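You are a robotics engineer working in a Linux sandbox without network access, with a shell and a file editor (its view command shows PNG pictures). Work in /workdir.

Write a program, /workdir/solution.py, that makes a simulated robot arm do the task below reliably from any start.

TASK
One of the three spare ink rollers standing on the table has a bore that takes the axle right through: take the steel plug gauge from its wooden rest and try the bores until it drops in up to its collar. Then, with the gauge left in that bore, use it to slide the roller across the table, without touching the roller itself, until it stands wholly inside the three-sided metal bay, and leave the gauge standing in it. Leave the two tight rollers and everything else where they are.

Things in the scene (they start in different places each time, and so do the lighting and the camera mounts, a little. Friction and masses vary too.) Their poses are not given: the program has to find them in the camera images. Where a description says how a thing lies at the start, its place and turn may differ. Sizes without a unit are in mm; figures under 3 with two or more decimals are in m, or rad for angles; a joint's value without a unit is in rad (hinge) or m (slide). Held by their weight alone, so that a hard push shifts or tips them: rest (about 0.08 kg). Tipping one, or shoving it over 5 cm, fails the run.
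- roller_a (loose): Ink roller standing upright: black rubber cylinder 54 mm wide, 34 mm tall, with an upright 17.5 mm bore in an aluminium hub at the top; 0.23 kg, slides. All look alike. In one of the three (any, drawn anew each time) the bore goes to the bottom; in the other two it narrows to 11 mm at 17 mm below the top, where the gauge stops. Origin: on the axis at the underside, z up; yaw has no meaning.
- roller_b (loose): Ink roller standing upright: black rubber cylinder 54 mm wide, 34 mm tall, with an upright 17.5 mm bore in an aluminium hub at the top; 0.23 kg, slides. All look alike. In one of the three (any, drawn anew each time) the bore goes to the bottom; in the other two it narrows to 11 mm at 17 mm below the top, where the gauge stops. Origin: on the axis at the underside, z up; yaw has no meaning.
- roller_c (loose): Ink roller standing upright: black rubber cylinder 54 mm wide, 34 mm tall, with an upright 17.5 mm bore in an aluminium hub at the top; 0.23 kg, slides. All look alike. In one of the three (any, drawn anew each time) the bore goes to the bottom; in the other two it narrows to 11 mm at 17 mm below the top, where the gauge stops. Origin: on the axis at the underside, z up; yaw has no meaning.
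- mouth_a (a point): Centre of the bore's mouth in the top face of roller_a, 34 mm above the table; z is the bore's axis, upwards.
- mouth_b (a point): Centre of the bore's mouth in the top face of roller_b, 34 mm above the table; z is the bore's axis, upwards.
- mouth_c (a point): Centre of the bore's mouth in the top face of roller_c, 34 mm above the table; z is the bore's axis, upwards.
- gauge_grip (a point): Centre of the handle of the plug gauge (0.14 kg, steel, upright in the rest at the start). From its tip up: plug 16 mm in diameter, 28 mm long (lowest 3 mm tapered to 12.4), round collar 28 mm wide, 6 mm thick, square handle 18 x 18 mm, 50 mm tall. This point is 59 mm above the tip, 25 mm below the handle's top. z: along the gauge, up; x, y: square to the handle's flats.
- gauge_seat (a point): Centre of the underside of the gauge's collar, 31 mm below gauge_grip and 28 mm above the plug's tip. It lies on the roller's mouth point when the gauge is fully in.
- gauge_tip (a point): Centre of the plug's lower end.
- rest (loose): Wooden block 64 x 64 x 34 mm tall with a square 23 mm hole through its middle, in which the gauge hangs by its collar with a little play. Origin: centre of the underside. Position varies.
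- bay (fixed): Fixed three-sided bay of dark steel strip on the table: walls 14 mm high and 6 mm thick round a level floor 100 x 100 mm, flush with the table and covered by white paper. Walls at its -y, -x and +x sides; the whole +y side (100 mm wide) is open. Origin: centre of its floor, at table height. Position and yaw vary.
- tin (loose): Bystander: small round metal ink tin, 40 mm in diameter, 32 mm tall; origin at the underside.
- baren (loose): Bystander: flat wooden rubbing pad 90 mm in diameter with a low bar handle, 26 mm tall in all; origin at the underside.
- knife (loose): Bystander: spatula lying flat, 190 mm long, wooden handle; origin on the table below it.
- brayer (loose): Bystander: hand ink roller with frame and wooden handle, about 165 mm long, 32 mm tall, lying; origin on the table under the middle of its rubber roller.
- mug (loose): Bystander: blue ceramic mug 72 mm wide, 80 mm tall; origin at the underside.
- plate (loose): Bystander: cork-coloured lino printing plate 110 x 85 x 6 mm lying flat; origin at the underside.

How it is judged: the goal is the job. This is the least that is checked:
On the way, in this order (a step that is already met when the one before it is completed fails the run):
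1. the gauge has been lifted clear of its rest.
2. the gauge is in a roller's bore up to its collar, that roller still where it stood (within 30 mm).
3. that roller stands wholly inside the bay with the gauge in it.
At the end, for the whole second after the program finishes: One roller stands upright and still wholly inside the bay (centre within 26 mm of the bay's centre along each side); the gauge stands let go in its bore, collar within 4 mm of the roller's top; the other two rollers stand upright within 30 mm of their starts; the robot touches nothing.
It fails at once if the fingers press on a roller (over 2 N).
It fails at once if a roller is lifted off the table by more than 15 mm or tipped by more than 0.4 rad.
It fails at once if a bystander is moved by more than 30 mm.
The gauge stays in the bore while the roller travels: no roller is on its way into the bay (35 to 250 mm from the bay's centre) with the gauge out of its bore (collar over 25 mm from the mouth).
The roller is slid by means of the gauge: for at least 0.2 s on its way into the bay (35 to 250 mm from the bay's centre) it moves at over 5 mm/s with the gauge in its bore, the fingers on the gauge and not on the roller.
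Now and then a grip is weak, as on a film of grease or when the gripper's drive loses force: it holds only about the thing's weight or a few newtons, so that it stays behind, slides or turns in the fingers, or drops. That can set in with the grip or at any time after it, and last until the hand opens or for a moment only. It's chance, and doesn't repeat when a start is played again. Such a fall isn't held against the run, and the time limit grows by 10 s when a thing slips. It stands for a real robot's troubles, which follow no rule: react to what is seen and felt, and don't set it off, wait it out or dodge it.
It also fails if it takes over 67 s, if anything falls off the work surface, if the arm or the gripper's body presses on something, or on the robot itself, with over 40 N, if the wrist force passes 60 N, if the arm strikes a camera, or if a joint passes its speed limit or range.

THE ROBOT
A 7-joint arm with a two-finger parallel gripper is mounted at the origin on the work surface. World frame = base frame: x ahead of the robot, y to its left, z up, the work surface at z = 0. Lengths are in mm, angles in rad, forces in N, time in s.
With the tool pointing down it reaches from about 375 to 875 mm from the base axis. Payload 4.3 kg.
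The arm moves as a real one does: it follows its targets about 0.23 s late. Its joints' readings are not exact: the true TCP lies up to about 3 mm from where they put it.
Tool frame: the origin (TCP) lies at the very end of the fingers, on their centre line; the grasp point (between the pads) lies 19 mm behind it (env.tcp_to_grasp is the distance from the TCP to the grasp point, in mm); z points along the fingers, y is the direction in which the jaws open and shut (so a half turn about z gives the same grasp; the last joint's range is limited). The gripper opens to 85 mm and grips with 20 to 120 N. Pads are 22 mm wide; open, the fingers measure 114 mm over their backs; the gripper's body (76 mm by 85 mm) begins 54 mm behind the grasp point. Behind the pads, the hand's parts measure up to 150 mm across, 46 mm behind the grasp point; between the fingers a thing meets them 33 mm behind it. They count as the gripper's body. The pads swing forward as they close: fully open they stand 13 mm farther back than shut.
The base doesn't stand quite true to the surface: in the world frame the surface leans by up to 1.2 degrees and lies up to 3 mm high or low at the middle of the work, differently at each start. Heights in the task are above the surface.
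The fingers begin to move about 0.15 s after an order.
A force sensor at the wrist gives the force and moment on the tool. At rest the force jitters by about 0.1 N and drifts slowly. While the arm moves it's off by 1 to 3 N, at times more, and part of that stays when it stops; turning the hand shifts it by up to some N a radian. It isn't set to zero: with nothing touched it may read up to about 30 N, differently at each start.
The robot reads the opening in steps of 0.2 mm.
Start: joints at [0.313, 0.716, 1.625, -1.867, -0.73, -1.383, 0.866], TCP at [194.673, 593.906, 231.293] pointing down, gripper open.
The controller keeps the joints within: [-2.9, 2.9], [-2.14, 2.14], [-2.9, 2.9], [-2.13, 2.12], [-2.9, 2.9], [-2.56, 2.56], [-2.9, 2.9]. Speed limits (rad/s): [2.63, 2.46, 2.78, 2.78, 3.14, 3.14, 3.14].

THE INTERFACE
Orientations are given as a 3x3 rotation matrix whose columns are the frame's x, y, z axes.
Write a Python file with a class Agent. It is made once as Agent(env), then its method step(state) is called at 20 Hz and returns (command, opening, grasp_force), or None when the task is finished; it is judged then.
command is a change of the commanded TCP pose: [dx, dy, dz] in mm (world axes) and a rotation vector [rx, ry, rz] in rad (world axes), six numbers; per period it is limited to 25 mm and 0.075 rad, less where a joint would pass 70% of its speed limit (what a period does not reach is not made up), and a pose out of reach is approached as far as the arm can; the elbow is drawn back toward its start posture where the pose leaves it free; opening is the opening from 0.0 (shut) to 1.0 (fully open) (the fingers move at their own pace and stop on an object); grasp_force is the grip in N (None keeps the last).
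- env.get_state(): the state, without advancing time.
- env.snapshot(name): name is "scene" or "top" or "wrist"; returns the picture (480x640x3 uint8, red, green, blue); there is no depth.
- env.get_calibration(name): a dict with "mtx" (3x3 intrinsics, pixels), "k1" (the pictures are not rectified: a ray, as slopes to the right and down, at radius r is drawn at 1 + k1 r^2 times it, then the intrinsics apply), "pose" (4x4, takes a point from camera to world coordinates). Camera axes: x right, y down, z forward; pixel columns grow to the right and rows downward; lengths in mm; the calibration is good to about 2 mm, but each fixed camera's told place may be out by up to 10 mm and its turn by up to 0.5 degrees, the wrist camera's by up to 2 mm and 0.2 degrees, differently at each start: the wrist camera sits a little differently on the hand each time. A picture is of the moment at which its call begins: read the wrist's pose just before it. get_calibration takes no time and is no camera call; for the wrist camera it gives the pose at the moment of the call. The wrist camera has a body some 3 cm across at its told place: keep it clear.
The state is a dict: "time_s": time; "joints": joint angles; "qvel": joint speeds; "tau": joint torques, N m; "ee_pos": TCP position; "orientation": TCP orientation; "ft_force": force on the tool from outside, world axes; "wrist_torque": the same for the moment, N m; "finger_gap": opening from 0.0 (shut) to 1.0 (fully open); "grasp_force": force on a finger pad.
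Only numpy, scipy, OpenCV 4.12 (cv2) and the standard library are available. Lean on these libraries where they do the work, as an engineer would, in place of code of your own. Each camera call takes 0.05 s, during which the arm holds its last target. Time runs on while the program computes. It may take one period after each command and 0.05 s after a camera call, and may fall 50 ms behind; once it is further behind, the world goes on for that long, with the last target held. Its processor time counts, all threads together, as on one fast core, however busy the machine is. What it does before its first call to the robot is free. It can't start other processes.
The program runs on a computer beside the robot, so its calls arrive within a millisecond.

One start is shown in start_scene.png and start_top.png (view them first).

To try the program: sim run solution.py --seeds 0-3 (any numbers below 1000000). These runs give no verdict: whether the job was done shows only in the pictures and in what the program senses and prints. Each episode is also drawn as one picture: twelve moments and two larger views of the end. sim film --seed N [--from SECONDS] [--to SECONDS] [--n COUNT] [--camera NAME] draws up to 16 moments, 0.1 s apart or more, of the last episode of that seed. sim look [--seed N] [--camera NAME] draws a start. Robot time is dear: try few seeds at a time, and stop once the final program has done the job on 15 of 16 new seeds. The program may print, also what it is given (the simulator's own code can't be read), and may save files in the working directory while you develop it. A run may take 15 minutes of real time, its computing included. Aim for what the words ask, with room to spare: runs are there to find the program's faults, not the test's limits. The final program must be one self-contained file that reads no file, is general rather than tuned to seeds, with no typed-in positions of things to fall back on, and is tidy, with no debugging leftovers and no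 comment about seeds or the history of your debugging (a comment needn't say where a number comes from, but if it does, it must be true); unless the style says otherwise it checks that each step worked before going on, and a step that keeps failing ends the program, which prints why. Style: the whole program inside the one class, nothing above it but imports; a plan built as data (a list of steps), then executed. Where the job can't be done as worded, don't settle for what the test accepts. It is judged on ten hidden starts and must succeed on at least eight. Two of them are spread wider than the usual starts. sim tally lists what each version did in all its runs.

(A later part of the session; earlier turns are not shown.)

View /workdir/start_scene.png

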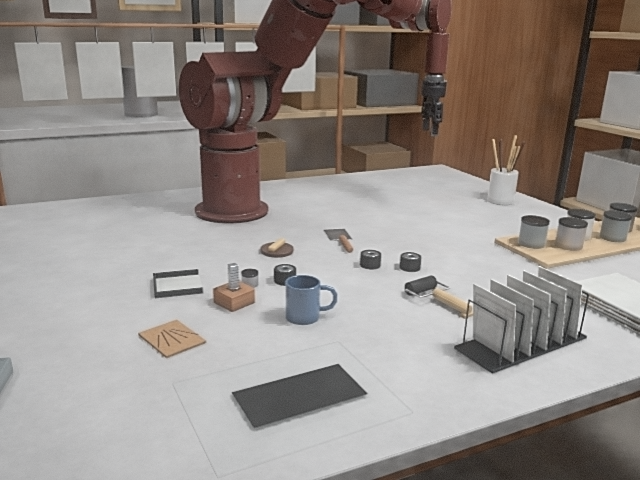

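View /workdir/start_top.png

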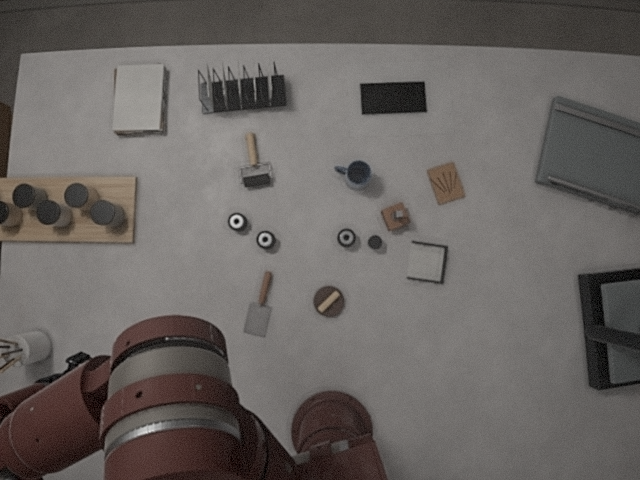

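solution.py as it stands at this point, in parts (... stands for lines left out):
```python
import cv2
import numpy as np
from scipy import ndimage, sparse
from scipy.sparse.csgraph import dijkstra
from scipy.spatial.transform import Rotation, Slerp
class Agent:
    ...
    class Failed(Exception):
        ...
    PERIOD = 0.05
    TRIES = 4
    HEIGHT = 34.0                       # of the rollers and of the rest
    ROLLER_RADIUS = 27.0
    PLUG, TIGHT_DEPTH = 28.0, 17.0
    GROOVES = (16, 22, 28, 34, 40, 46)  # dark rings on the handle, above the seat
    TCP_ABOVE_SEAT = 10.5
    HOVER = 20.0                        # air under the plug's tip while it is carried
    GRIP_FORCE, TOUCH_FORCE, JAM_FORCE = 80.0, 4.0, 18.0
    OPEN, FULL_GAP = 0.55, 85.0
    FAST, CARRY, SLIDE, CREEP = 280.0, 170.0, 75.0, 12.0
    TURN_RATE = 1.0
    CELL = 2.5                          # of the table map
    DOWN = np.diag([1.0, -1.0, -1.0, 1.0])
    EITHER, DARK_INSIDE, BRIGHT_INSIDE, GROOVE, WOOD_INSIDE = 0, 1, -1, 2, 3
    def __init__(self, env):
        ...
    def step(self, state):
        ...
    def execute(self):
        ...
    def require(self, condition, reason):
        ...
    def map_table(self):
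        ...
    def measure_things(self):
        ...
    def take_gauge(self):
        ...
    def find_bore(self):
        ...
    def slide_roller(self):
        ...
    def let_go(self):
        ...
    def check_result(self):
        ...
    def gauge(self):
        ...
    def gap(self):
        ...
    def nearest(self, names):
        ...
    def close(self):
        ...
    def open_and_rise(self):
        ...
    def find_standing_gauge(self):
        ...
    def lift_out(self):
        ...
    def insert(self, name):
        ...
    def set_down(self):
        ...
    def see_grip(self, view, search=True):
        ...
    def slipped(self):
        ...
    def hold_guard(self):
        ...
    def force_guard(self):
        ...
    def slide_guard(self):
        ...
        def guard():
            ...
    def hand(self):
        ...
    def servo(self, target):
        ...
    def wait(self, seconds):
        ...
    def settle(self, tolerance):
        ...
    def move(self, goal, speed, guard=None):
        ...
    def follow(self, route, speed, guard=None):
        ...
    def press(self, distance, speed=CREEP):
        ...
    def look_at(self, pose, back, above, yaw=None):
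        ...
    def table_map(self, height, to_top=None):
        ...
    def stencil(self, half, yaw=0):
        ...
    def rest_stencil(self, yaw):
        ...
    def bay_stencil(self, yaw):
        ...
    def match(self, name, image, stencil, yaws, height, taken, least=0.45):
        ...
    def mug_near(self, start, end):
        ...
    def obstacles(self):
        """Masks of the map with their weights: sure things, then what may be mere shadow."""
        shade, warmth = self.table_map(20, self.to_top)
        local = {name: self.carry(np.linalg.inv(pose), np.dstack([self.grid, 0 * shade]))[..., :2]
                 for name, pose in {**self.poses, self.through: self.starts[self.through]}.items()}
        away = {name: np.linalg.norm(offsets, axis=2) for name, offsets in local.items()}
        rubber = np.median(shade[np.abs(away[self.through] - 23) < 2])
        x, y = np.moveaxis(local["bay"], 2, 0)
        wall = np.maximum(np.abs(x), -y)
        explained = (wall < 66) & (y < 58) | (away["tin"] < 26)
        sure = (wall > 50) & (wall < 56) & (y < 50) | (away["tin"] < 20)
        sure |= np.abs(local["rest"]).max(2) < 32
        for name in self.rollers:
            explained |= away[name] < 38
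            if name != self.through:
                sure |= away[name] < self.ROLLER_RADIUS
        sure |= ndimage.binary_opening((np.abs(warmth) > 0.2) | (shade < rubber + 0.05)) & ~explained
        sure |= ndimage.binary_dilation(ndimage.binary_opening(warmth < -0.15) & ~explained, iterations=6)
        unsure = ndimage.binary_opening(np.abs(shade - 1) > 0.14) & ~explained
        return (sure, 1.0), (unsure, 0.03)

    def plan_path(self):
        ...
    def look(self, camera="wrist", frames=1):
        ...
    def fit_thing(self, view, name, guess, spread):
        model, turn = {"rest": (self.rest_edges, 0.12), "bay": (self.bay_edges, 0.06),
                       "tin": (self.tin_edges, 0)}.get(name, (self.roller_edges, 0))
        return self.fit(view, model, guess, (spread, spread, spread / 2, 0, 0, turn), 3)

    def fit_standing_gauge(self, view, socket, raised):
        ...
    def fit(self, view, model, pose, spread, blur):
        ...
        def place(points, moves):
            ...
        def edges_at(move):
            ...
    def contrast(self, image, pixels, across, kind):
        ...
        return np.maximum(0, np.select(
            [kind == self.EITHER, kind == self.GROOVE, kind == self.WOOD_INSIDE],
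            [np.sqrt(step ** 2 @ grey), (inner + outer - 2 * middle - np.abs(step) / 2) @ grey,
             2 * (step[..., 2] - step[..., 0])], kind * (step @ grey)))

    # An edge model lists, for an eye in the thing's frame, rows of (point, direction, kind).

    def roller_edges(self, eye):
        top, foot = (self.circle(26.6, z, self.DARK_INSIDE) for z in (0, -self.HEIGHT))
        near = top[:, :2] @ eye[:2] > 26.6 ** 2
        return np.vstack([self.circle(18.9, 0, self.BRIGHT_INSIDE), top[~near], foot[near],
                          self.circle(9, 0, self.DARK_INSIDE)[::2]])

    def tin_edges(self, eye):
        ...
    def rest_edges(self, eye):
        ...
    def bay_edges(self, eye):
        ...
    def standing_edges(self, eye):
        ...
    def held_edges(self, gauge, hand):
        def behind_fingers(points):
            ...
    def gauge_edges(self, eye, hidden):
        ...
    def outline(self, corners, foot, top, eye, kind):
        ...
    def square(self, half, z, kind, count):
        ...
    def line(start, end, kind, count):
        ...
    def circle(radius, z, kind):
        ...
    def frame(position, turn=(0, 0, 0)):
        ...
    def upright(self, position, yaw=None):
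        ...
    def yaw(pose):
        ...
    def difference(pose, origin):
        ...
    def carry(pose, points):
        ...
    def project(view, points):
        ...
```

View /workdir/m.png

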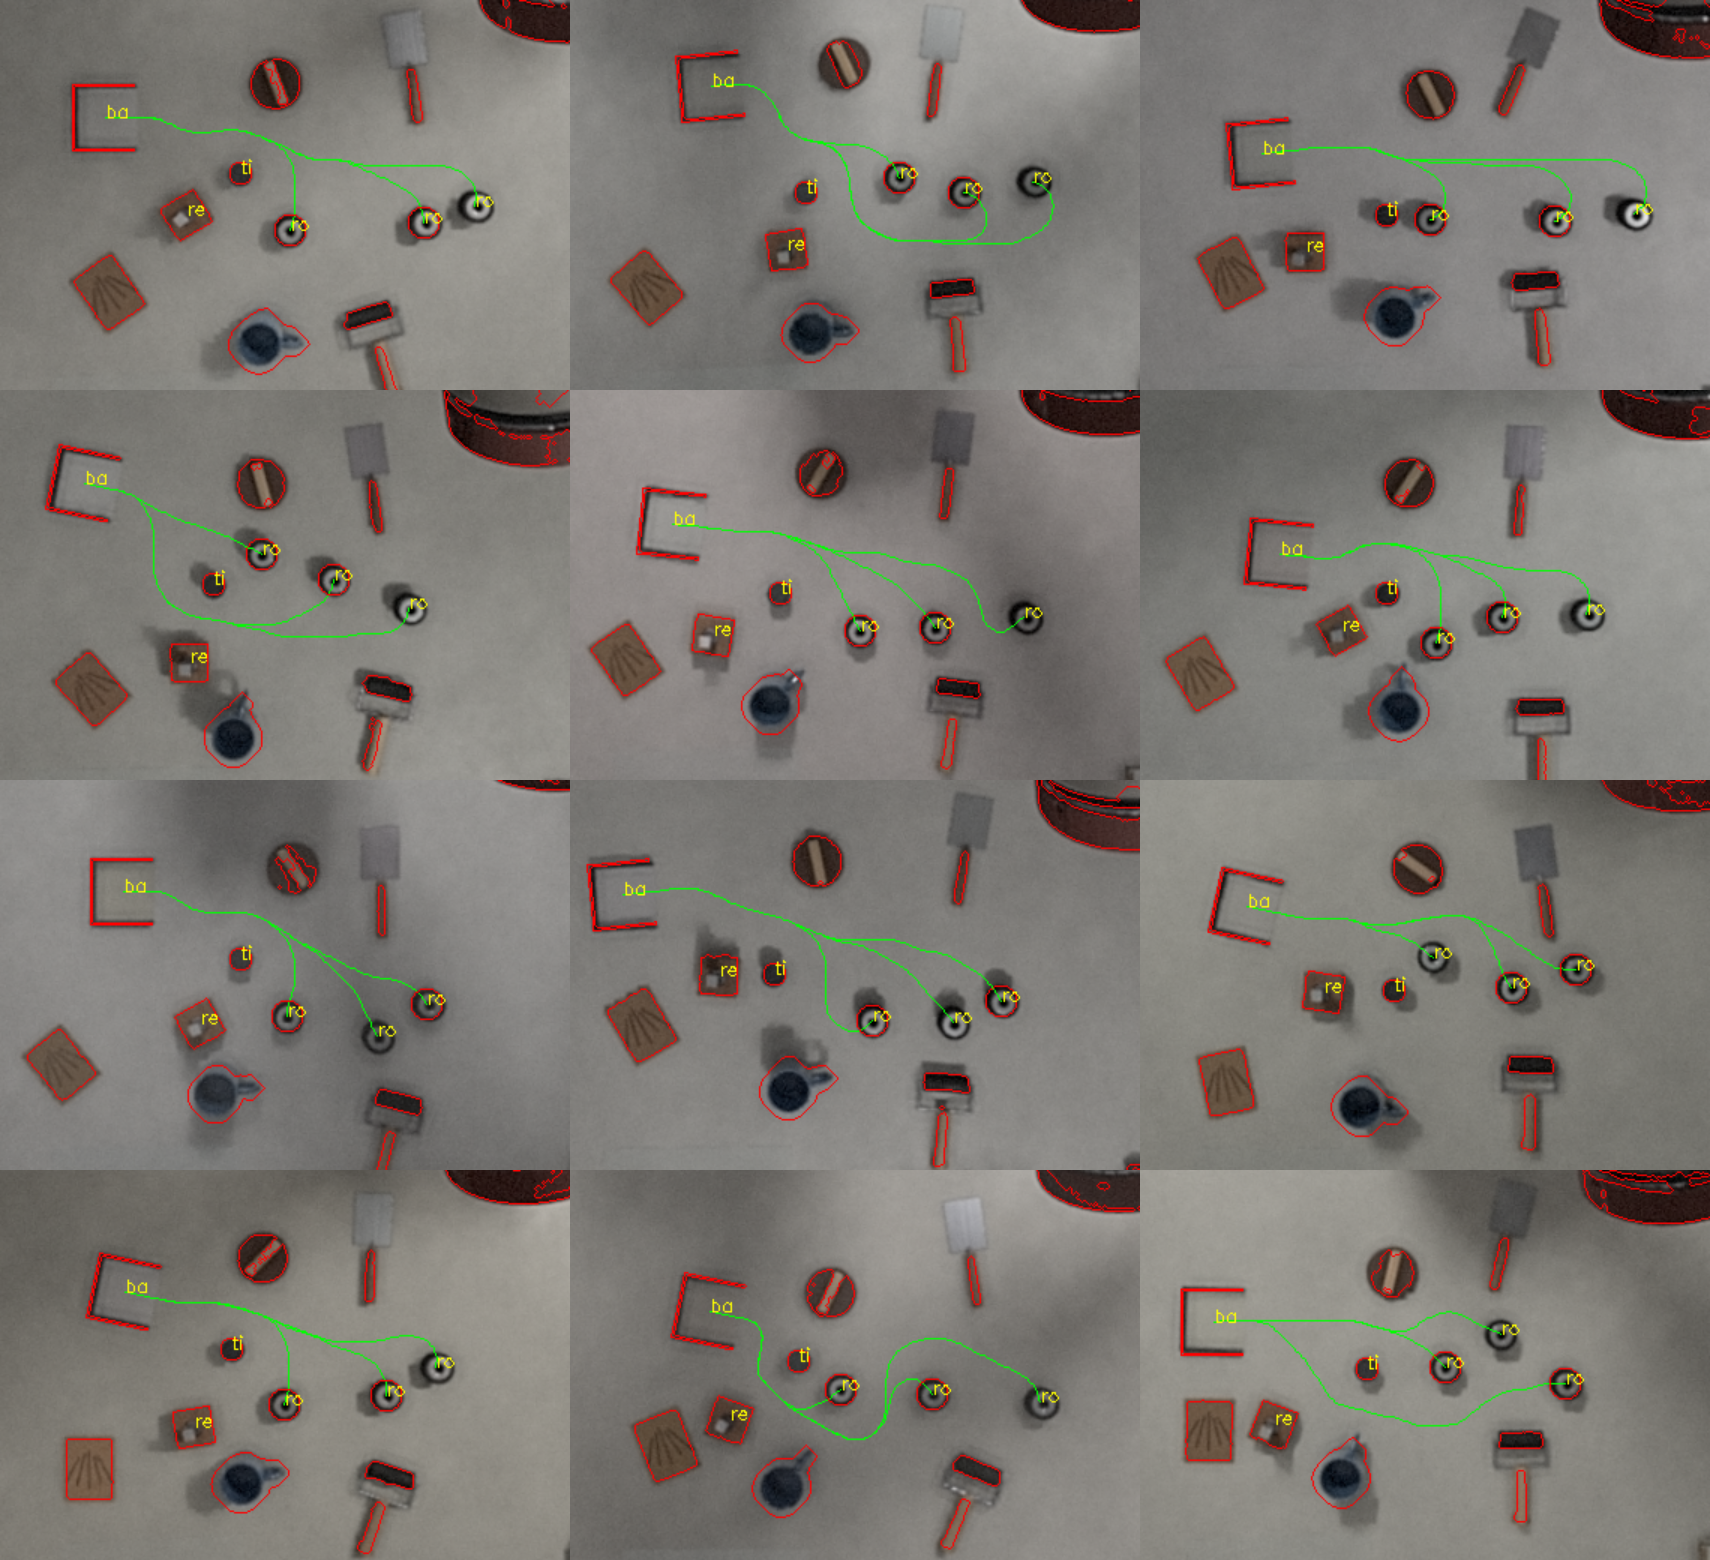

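```bash
cd /workdir; python3 - <<'E'
s=open('/workdir/solution.py').read()
s=s.replace('''        sure |= ndimage.binary_opening((np.abs(warmth) > 0.2) | (shade < rubber + 0.05)) & ~explained
''','''        warmth = ndimage.gaussian_filter(warmth, 1)
        sure |= ndimage.binary_opening((warmth > 0.12) | (shade < rubber + 0.05)) & ~explained
''').replace("(unsure, 0.03)","(unsure, 0.015)")
open('/workdir/solution.py','w').write(s)
E
cat > hook.py <<'E'

import pickle,os,time as _t
np.set_printoptions(precision=2,suppress=True,linewidth=170)
Base=Agent
class Agent(Base):
    def __init__(s,env):
        super().__init__(env); s.log=[]; s.fits=[]; s.views=[]; s.last=None
        s.plan=[(n,s.wrap(n,a),b) for n,a,b in s.plan]
    def wrap(s,n,a):
        def f():
            print(f"[{s.state['time_s']:.1f}] {n}")
            yield from a()
        return f
    def look(s,*a,**k):
        v=super().look(*a,**k); v['t']=s.state['time_s']; v['n']=len(s.views); s.views.append({k:(np.uint8(x) if k=='image' else x) for k,x in v.items()}); return v
    def fit(s,view,model,pose,spread,blur):
        p,q=super().fit(view,model,pose,spread,blur)
        e=model(s.carry(np.linalg.inv(p),view['pose'][:3,3]))
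        s.fits.append((view['n'],model.__name__,p,q,s.project(view,s.carry(p,e[:,:3])))); return p,q
    def fit_thing(s,view,name,*a):
        p,q=super().fit_thing(view,name,*a); VERB and print('   ',name,p[:3,3],round(q,2)); return p,q
    def see_grip(s,view,search=True):
        n=len(s.fits)
        try: super().see_grip(view,search)
        finally:
            if search and VERB and s.grip is not None: print(f"    [{s.state['time_s']:.1f}] grip",s.grip[:3,3],round(s.grip[0,2],3),np.array([f[3] for f in s.fits[n:]]),round(s.gap(),1))
    def fit_standing_gauge(s,*a):
        p,q=super().fit_standing_gauge(*a); VERB and print('    standing',p[:3,3],round(s.yaw(p),2),round(q,2)); return p,q
    def step(s,st):
        try: r=super().step(st)
        except Exception:
            import traceback; traceback.print_exc(); print(traceback.format_exc()); r=None
        s.log.append((st,r,s.target))
        if r is None:
            key='%.0f_%.0f'%tuple(s.rough['rest'][:2,3])
            print('log',key)
            try: print('bay offset',s.carry(np.linalg.inv(s.poses['bay']),s.poses[s.through][:3,3]),'moved',[round(float(np.linalg.norm(s.poses[n][:2,3]-s.starts[n][:2,3])),1) for n in s.rollers])
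            except Exception: pass
            pickle.dump((s.log,s.views,s.fits),open(f'd/run_{key}.pk','wb'))
        return r
VERB=1
E
cat > show.py <<'E'
import pickle,sys,numpy as np,cv2
log,views,fits=pickle.load(open(f'd/run_{sys.argv[1]}.pk','rb'))
t0,t1=(float(sys.argv[2]),float(sys.argv[3])) if len(sys.argv)>2 else (0,99)
out=[]
for v in views:
    if not t0<=v['t']<=t1 or v['n']==0: continue
    F={}
    for f in fits:
        if f[0]==v['n']:
            k=f[1] if f[1]!='roller_edges' else (f[1],round(f[2][1,3]/60))
            if k not in F or f[3]>F[k][3]: F[k]=f
    im=cv2.resize(v['image'][...,::-1],None,fx=2,fy=2,interpolation=cv2.INTER_CUBIC)
    for f in F.values():
        for p in f[4]: cv2.circle(im,tuple(np.round(p*2+.5).astype(int).tolist()),1,(0,255,0),-1)
    im=im[360:840,380:860].copy() if F and all(np.abs(f[4].mean(0)-[310,290]).max()<90 for f in F.values()) else cv2.resize(im[:,160:1120],(480,480),interpolation=cv2.INTER_AREA)
    cv2.putText(im,f"{v['t']:.1f} "+' '.join('%.2f'%f[3] for f in F.values()),(5,20),0,.6,(0,255,255),2); out.append(im)
out=out[:16]
while len(out)%4: out.append(out[0]*0)
cv2.imwrite('m.png',np.vstack([np.hstack(out[i:i+4]) for i in range(0,len(out),4)]))
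E
cat solution.py hook.py > dev.py; sim run dev.py --seeds 0-1
```

```text
seed 0: stopped at 22.80 s: the force at the wrist passed 60 N (22.8 s, 0.56 s of it while the program computed)
  peaks (forces smoothed over 0.04 s; joint_speed as a share of its limit): {'wrist_N': 63.38, 'joint_speed': 0.25}
  printed:
    [0.0] map the table
    [0.1] measure the things
        roller 3 [580.93 336.79  36.68] 0.76
        roller 2 [608.95 252.1   36.05] 0.78
        roller 1 [623.51  31.1   33.96] 0.77
        tin [532.38 -51.67  39.27] 0.63
        bay [ 438.74 -277.19   -0.39] 0.52
        rest [ 598.53 -140.13   32.46] 0.65
    [8.3] take the gauge
        rest [ 597.99 -140.25   31.84] 0.61
        standing [ 598.36 -141.01   31.41] 0.8 0.29
        [13.0] grip [ 1.15 -0.46  6.91] 0.012 [0.3  0.32 0.27 0.25 0.24 0.26 0.23] 17.0
        [14.2] grip [ 1.41 -0.75  6.74] 0.01 [0.37 0.38 0.31 0.29 0.32 0.3  0.28] 17.0
    [14.2] find the through bore
        [15.8] grip [ 1.43 -0.72  6.76] 0.007 [0.46 0.47 0.33 0.26 0.32 0.33 0.29] 17.0
        roller 1 [623.98  30.77  34.62] 0.68
        [21.7] grip [ 1.66 -0.71  6.7 ] 0.003 [0.43 0.43 0.35 0.32 0.3  0.28 0.29] 17.0
    21.7 s: the gauge goes 26.3 mm into roller 1
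    [21.7] slide the roller
    22.3 s: 'slide the roller' failed: the hand has run into something
    [22.3] take the gauge
seed 1: ran (26.87 s, 0.72 s of it while the program computed)
  peaks (forces smoothed over 0.04 s; joint_speed as a share of its limit): {'wrist_N': 1.57, 'joint_speed': 0.27}
  printed:
    [0.0] map the table
    [0.1] measure the things
        roller 3 [549.92 333.11  30.83] 0.72
        roller 1 [566.36 213.53  28.71] 0.72
        roller 2 [539.92 107.77  29.98] 0.75
        tin [563.69 -53.87  31.29] 0.43
        bay [ 387.94 -214.84   -3.03] 0.2
    5.9 s: 'measure the things' failed: the bay is not where it seemed
    [5.9] map the table
    [6.0] measure the things
        roller 3 [549.58 333.44  31.14] 0.72
        roller 1 [565.87 213.99  28.77] 0.71
        roller 2 [539.52 108.02  29.86] 0.75
        tin [563.3  -53.44  31.14] 0.44
        bay [ 385.72 -206.48   -3.95] 0.2
    12.4 s: 'measure the things' failed: the bay is not where it seemed
    [12.4] map the table
    [12.5] measure the things
        roller 3 [549.54 333.43  30.86] 0.7
        roller 1 [565.82 213.95  28.56] 0.71
        roller 2 [539.47 108.05  29.53] 0.74
        tin [563.31 -53.57  30.94] 0.42
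        bay [ 386.12 -206.68   -3.45] 0.19
    19.0 s: 'measure the things' failed: the bay is not where it seemed
    [19.0] map the table
    [19.1] measure the things
        roller 3 [549.52 333.4   30.88] 0.71
        roller 1 [565.79 213.83  28.33] 0.71
        roller 2 [539.53 108.07  29.69] 0.74
        tin [563.55 -53.    31.73] 0.43
        bay [ 385.65 -206.73   -3.75] 0.19
    giving up: 'measure the things' failed 4 times, last: the bay is not where it seemed
    log 658_-72
seed 0 drawn, picture: /workdir/pics/film_5_0.png
seed 1 drawn, picture: /workdir/pics/film_5_1.png
2 run
```

```bash
cd /workdir; python3 show.py 658_-72 0 7; sim film --seed 0 --from 20 --to 22.8 --n 8 --camera wrist
```

View /workdir/m.png

View /workdir/pics/film_5_0.png

```text
picture: /workdir/pics/part_0_0.png
```

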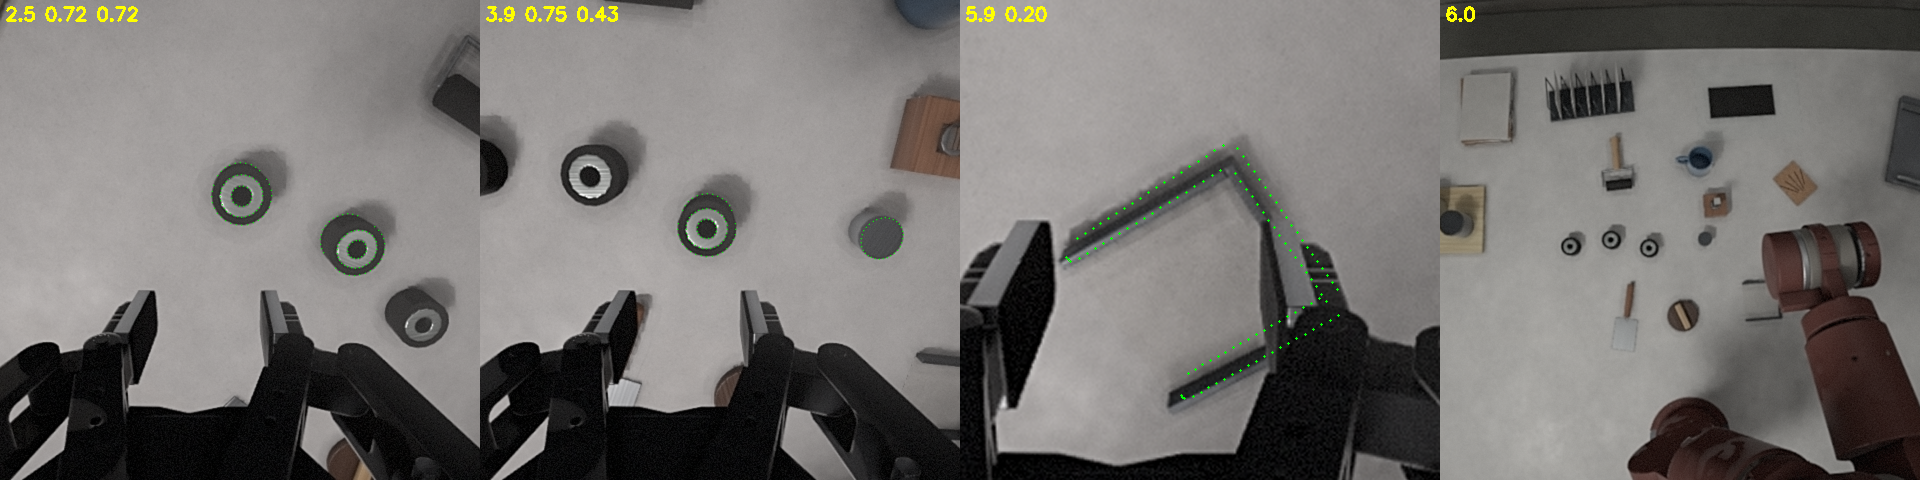

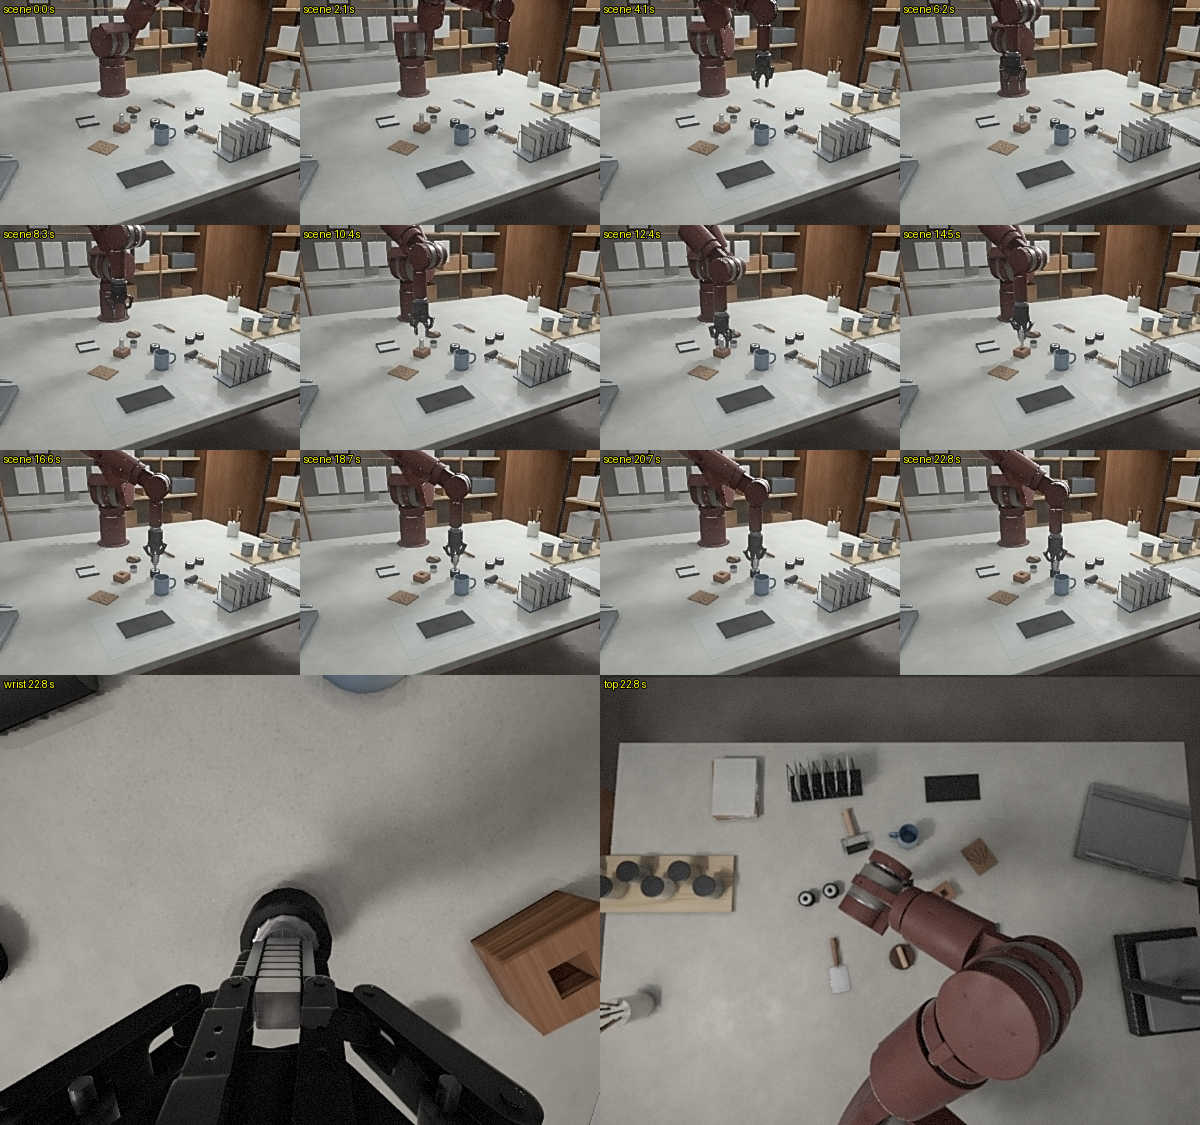

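```bash
cd /workdir; cat > lg.py <<'E'
import pickle,sys,numpy as np
np.set_printoptions(precision=2,suppress=True,linewidth=190)
log,views,fits=pickle.load(open(f'd/run_{sys.argv[1]}.pk','rb'))
k=int(sys.argv[4]) if len(sys.argv)>4 else 1
for st,r,T in log[::k]:
    if float(sys.argv[2])<=st['time_s']<=float(sys.argv[3]) and r: print('%.2f'%st['time_s'],T[:3,3],st['ee_pos']-T[:3,3],r[0][:3],st['ft_force']-log[0][0]['ft_force'],'%.1f %.0f'%(st['finger_gap']*85,st['grasp_force']),st['joints'][[2,3,6]])
E
python3 lg.py 658_-72 0 6.5 2
python3 - <<'E'
s=open('/workdir/hook.py').read()
s=s.replace("            yield from a()\n","""            try: yield from a()
            except s.Failed:
                s.dump(); raise
""").replace("            pickle.dump((s.log,s.views,s.fits),open(f'd/run_{key}.pk','wb'))\n","            s.dump()\n").replace("    def look(","""    def dump(s):
        key='%.0f_%.0f'%tuple(s.rough['rest'][:2,3]); print('log',key)
        pickle.dump((s.log,s.views,s.fits),open(f'd/run_{key}.pk','wb'))
    def look(""").replace("            print('log',key)\n            try","            try")
open('/workdir/hook.py','w').write(s)
E
cat solution.py hook.py > dev.py; sim run dev.py --seeds 0 | tail -8
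```

```text
0.00 [194.65 593.69 230.91] [0. 0. 0.] [0. 0. 0.] [0. 0. 0.] 85.0 0 [ 1.62 -1.87  0.87]
0.40 [199.96 589.46 230.25] [-5.31  4.23  0.66] [ 3.92 -3.12 -0.49] [ 0.09  0.02 -0.02] 51.4 0 [ 1.62 -1.87  0.87]
0.50 [212.35 579.6  228.71] [-17.55  14.04   2.21] [ 7.28 -5.81 -0.91] [-0.49  0.52  0.29] 46.8 0 [ 1.62 -1.87  0.87]
0.60 [231.82 564.1  226.29] [-33.15  27.89   4.54] [10.41 -8.62 -1.38] [-0.43  0.93  0.05] 46.8 0 [ 1.62 -1.87  0.87]
0.70 [253.06 547.19 223.65] [-46.02  38.31   5.96] [10.66 -8.69 -1.33] [-0.37  0.66 -1.36] 46.8 0 [ 1.63 -1.88  0.87]
0.80 [274.3  530.29 221.01] [-52.44  42.31   6.53] [10.68 -8.45 -1.31] [-0.98 -0.46  0.29] 46.8 0 [ 1.63 -1.9   0.88]
0.90 [295.54 513.38 218.37] [-54.21  43.81   7.04] [10.44 -8.41 -1.37] [-0.38  0.85 -0.03] 46.8 0 [ 1.64 -1.93  0.88]
1.00 [316.78 496.47 215.73] [-54.56  44.48   7.39] [10.31 -8.37 -1.38] [-0.09 -0.45  1.56] 46.8 0 [ 1.64 -1.95  0.89]
1.10 [338.02 479.57 213.09] [-54.79  44.73   7.49] [10.3  -8.33 -1.37] [-1.93  0.25 -0.21] 46.8 0 [ 1.64 -1.97  0.89]
1.20 [359.26 462.66 210.45] [-55.61  45.2    7.68] [10.45 -8.41 -1.4 ] [-0.03  0.09 -0.88] 46.8 0 [ 1.64 -1.98  0.89]
1.30 [380.5  445.75 207.82] [-57.17  46.4    8.28] [10.73 -8.64 -1.52] [-1.01  0.26  2.23] 46.8 0 [ 1.64 -1.99  0.89]
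1.40 [401.75 428.84 205.18] [-58.23  47.26   8.59] [10.8  -8.71 -1.52] [ 0.91  1.02 -0.71] 46.8 0 [ 1.63 -2.    0.89]
1.50 [422.99 411.94 202.54] [-58.56  46.95   8.2 ] [10.77 -8.54 -1.4 ] [-0.38  0.14 -0.32] 46.8 0 [ 1.63 -2.01  0.89]
1.60 [444.23 395.03 199.9 ] [-59.19  46.06   7.81] [10.88 -8.39 -1.36] [-1.3   2.89 -1.9 ] 46.8 0 [ 1.61 -2.01  0.89]
1.70 [465.47 378.12 197.26] [-60.48  44.36   7.29] [11.1  -8.1  -1.28] [-1.75 -0.77 -0.61] 46.8 0 [ 1.6  -2.01  0.89]
1.80 [486.71 361.22 194.62] [-61.36  42.62   6.2 ] [11.15 -7.9  -1.09] [-1.82  1.47  1.79] 46.8 0 [ 1.58 -2.    0.88]
1.90 [506.18 345.72 192.2 ] [-59.54  41.48   5.7 ] [ 9.28 -6.74 -0.93] [-0.16  0.77  1.65] 46.8 0 [ 1.57 -1.99  0.88]
2.00 [518.57 335.86 190.66] [-49.14  36.76   5.13] [ 5.39 -4.41 -0.64] [-0.5   0.42 -1.  ] 46.8 0 [ 1.55 -1.98  0.87]
2.10 [523.88 331.63 190.  ] [-31.5   28.13   3.82] [ 1.41 -2.05 -0.25] [ 0.08  0.41 -0.44] 46.8 0 [ 1.53 -1.95  0.86]
2.20 [523.88 331.63 190.  ] [-14.39  15.84   1.62] [-0.45 -0.27  0.09] [ 1.61  0.91 -1.7 ] 46.8 0 [ 1.51 -1.93  0.86]
2.30 [523.88 331.63 190.  ] [-5.49  7.05 -0.06] [-0.19  0.01  0.17] [1.12 0.02 0.09] 46.8 0 [ 1.5  -1.92  0.86]
2.40 [523.88 331.63 190.  ] [-2.5   3.33 -0.44] [-0.07  0.01  0.09] [-0.04 -0.23  0.45] 46.8 0 [ 1.5  -1.92  0.86]
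2.55 [524.63 325.04 190.  ] [-1.99  7.64 -0.29] [ 0.59 -4.37  0.04] [-0.58  0.37 -0.34] 46.8 0 [ 1.5  -1.92  0.86]
2.65 [526.39 309.67 190.  ] [-2.87 21.56 -0.26] [ 1.01 -8.89  0.03] [-0.5   0.82  0.39] 46.8 0 [ 1.5  -1.92  0.86]
2.75 [529.16 285.51 190.  ] [-2.26 40.35  0.16] [  0.9  -12.8   -0.07] [-0.69  0.65  1.28] 46.8 0 [ 1.5  -1.92  0.86]
2.85 [532.19 259.16 190.  ] [-1.5  55.26  0.79] [  0.68 -12.91  -0.16] [0.53 0.57 0.18] 46.8 0 [ 1.5  -1.93  0.86]
2.95 [535.21 232.81 190.  ] [-4.09 64.11  0.58] [  1.32 -13.24  -0.04] [-2.44  0.    0.36] 46.8 0 [ 1.51 -1.96  0.87]
3.05 [538.23 206.45 190.  ] [-5.64 67.02  0.64] [  1.36 -12.99  -0.09] [-0.93 -1.64 -1.37] 46.8 0 [ 1.52 -1.98  0.87]
3.15 [541.25 180.1  190.  ] [-6.1  68.12  0.86] [  1.3  -12.9   -0.13] [-0.05  0.36  1.07] 46.8 0 [ 1.52 -2.01  0.87]
3.25 [544.27 153.75 190.  ] [-6.41 68.6   0.91] [  1.34 -12.88  -0.11] [ 0.17  1.66 -1.57] 46.8 0 [ 1.52 -2.03  0.87]
3.35 [547.04 129.59 190.  ] [-6.65 66.9   0.78] [  1.16 -10.73  -0.08] [-2.28 -1.22 -0.98] 46.8 0 [ 1.52 -2.05  0.87]
3.45 [548.8  114.22 190.  ] [-6.03 57.65  1.  ] [ 0.75 -6.69 -0.15] [-0.65  0.14  1.22] 46.8 0 [ 1.52 -2.06  0.86]
3.55 [549.56 107.63 190.  ] [-4.48 41.44  1.36] [ 0.3  -2.62 -0.2 ] [-1.32  0.34 -1.24] 46.8 0 [ 1.52 -2.08  0.86]
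3.65 [549.56 107.63 190.  ] [-2.61 21.8   1.18] [ 0.06 -0.04 -0.12] [-0.22 -0.43 -1.82] 46.8 0 [ 1.52 -2.08  0.85]
3.75 [549.56 107.63 190.  ] [-1.9   9.31  0.34] [0.17 0.09 0.05] [ 1.1  -0.28 -0.02] 46.8 0 [ 1.51 -2.09  0.84]
3.85 [549.56 107.63 190.  ] [-2.35  4.5  -0.82] [0.32 0.   0.22] [-0.32  0.22 -0.68] 46.8 0 [ 1.51 -2.09  0.84]
4.00 [548.51 100.9  190.  ] [-1.75 10.63 -1.41] [-0.26 -5.03  0.24] [-0.61  0.33  0.05] 46.8 0 [ 1.51 -2.09  0.84]
4.10 [546.07  85.2  190.  ] [ 0.76 25.78 -1.49] [-1.08 -9.68  0.22] [-0.75  0.81 -0.18] 46.8 0 [ 1.51 -2.09  0.84]
4.20 [542.24  60.52 190.  ] [ 4.42 45.79 -1.52] [ -1.87 -13.7    0.18] [-0.62  0.49  0.06] 46.8 0 [ 1.5  -2.09  0.83]
4.30 [538.06  33.59 190.  ] [ 7.38 60.43 -1.53] [ -1.93 -13.58   0.18] [ 0.97  1.25 -0.25] 46.8 0 [ 1.49 -2.1   0.82]
4.40 [533.87   6.67 190.  ] [ 9.04 66.58 -1.47] [ -1.99 -13.35   0.17] [-0.91  1.54  2.07] 46.8 0 [ 1.46 -2.11  0.8 ]
4.50 [529.69 -20.25 190.  ] [ 9.98 67.39 -0.96] [ -2.04 -12.93   0.06] [-0.6   1.45  1.2 ] 46.8 0 [ 1.41 -2.11  0.77]
4.60 [525.51 -47.17 190.  ] [10.74 67.15  0.05] [ -2.1  -12.75  -0.11] [ 1.02 -0.64  1.58] 46.8 0 [ 1.36 -2.12  0.74]
4.70 [521.33 -74.1  190.  ] [11.29 67.8   1.02] [ -2.14 -12.9   -0.22] [ 1.08 -1.71 -1.41] 46.8 0 [ 1.31 -2.12  0.7 ]
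4.80 [ 517.14 -101.02  190.  ] [11.55 69.3   1.47] [ -2.14 -13.15  -0.22] [-0.94 -0.08  0.93] 46.8 0 [ 1.27 -2.12  0.68]
4.90 [ 512.96 -127.94  190.  ] [11.39 70.94  1.3 ] [ -2.07 -13.37  -0.13] [-0.79  0.58 -0.15] 46.8 0 [ 1.24 -2.12  0.66]
5.00 [ 508.78 -154.87  190.  ] [ 9.98 72.25  0.23] [ -1.77 -13.51   0.09] [-1.73 -0.65  1.51] 46.8 0 [ 1.22 -2.12  0.64]
5.10 [ 504.6  -181.79  190.  ] [ 7.01 73.11 -1.56] [ -1.26 -13.56   0.37] [-0.95  1.08 -0.26] 46.8 0 [ 1.2  -2.12  0.63]
5.20 [ 500.41 -208.71  190.  ] [ 6.27 73.4  -1.45] [ -1.43 -13.54   0.15] [-1.81  0.44  0.28] 46.8 0 [ 1.18 -2.11  0.62]
5.30 [ 496.23 -235.63  190.  ] [ 8.81 74.06 -0.11] [ -2.07 -13.67  -0.13] [-1.54 -0.75  0.84] 46.8 0 [ 1.16 -2.1   0.61]
5.40 [ 493.09 -255.83  190.  ] [10.37 68.83  0.57] [-1.65 -9.44 -0.12] [-1.4  -0.61 -1.35] 46.8 0 [ 1.14 -2.08  0.6 ]
5.50 [ 491.35 -267.04  190.  ] [ 8.14 54.34  0.51] [-0.74 -5.06 -0.05] [-1.37 -0.73  0.23] 46.8 0 [ 1.12 -2.06  0.6 ]
5.60 [ 491.   -269.29  190.  ] [ 5.88 32.29  0.47] [-0.26 -0.11 -0.06] [-0.88  0.97 -0.93] 46.8 0 [ 1.1  -2.03  0.6 ]
5.70 [ 491.   -269.29  190.  ] [ 5.2  15.58 -0.02] [-0.55 -0.05  0.05] [-1.54 -0.84 -0.93] 46.8 0 [ 1.09 -2.01  0.6 ]
5.80 [ 491.   -269.29  190.  ] [ 4.33  7.61 -0.76] [-0.41 -0.08  0.17] [-0.6  -0.1  -0.27] 46.8 0 [ 1.08 -2.    0.6 ]
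5.90 [ 491.   -269.29  190.  ] [ 2.89  4.76 -0.93] [-0.18 -0.21  0.12] [-1.4   0.74 -0.16] 46.8 0 [ 1.08 -2.    0.6 ]
6.37 [ 491.39 -262.33  190.  ] [ 0.33 -7.14  0.29] [ 0.13  5.21 -0.08] [-1.31  0.52 -0.32] 46.8 0 [ 1.08 -2.    0.6 ]
6.47 [ 492.28 -246.09  190.  ] [ -0.51 -23.6    0.71] [ 0.42  9.67 -0.14] [-1.12  0.54 -0.42] 46.8 0 [ 1.08 -2.    0.6 ]
        [20.3] grip [ 1.45 -0.63  6.68] 0.017 [0.47 0.48 0.36 0.3  0.34 0.33 0.31] 17.0
    20.3 s: the gauge goes 2.1 mm into roller 1
        [21.2] grip [ 1.75 -0.61  6.81] 0.008 [0.46 0.46 0.35 0.31 0.31 0.31 0.32] 17.0
    log 608_-140
    21.2 s: 'find the through bore' failed: the gauge missed the bore
    [21.2] take the gauge
seed 0 drawn, picture: /workdir/pics/film_6_0.png
1 run
```

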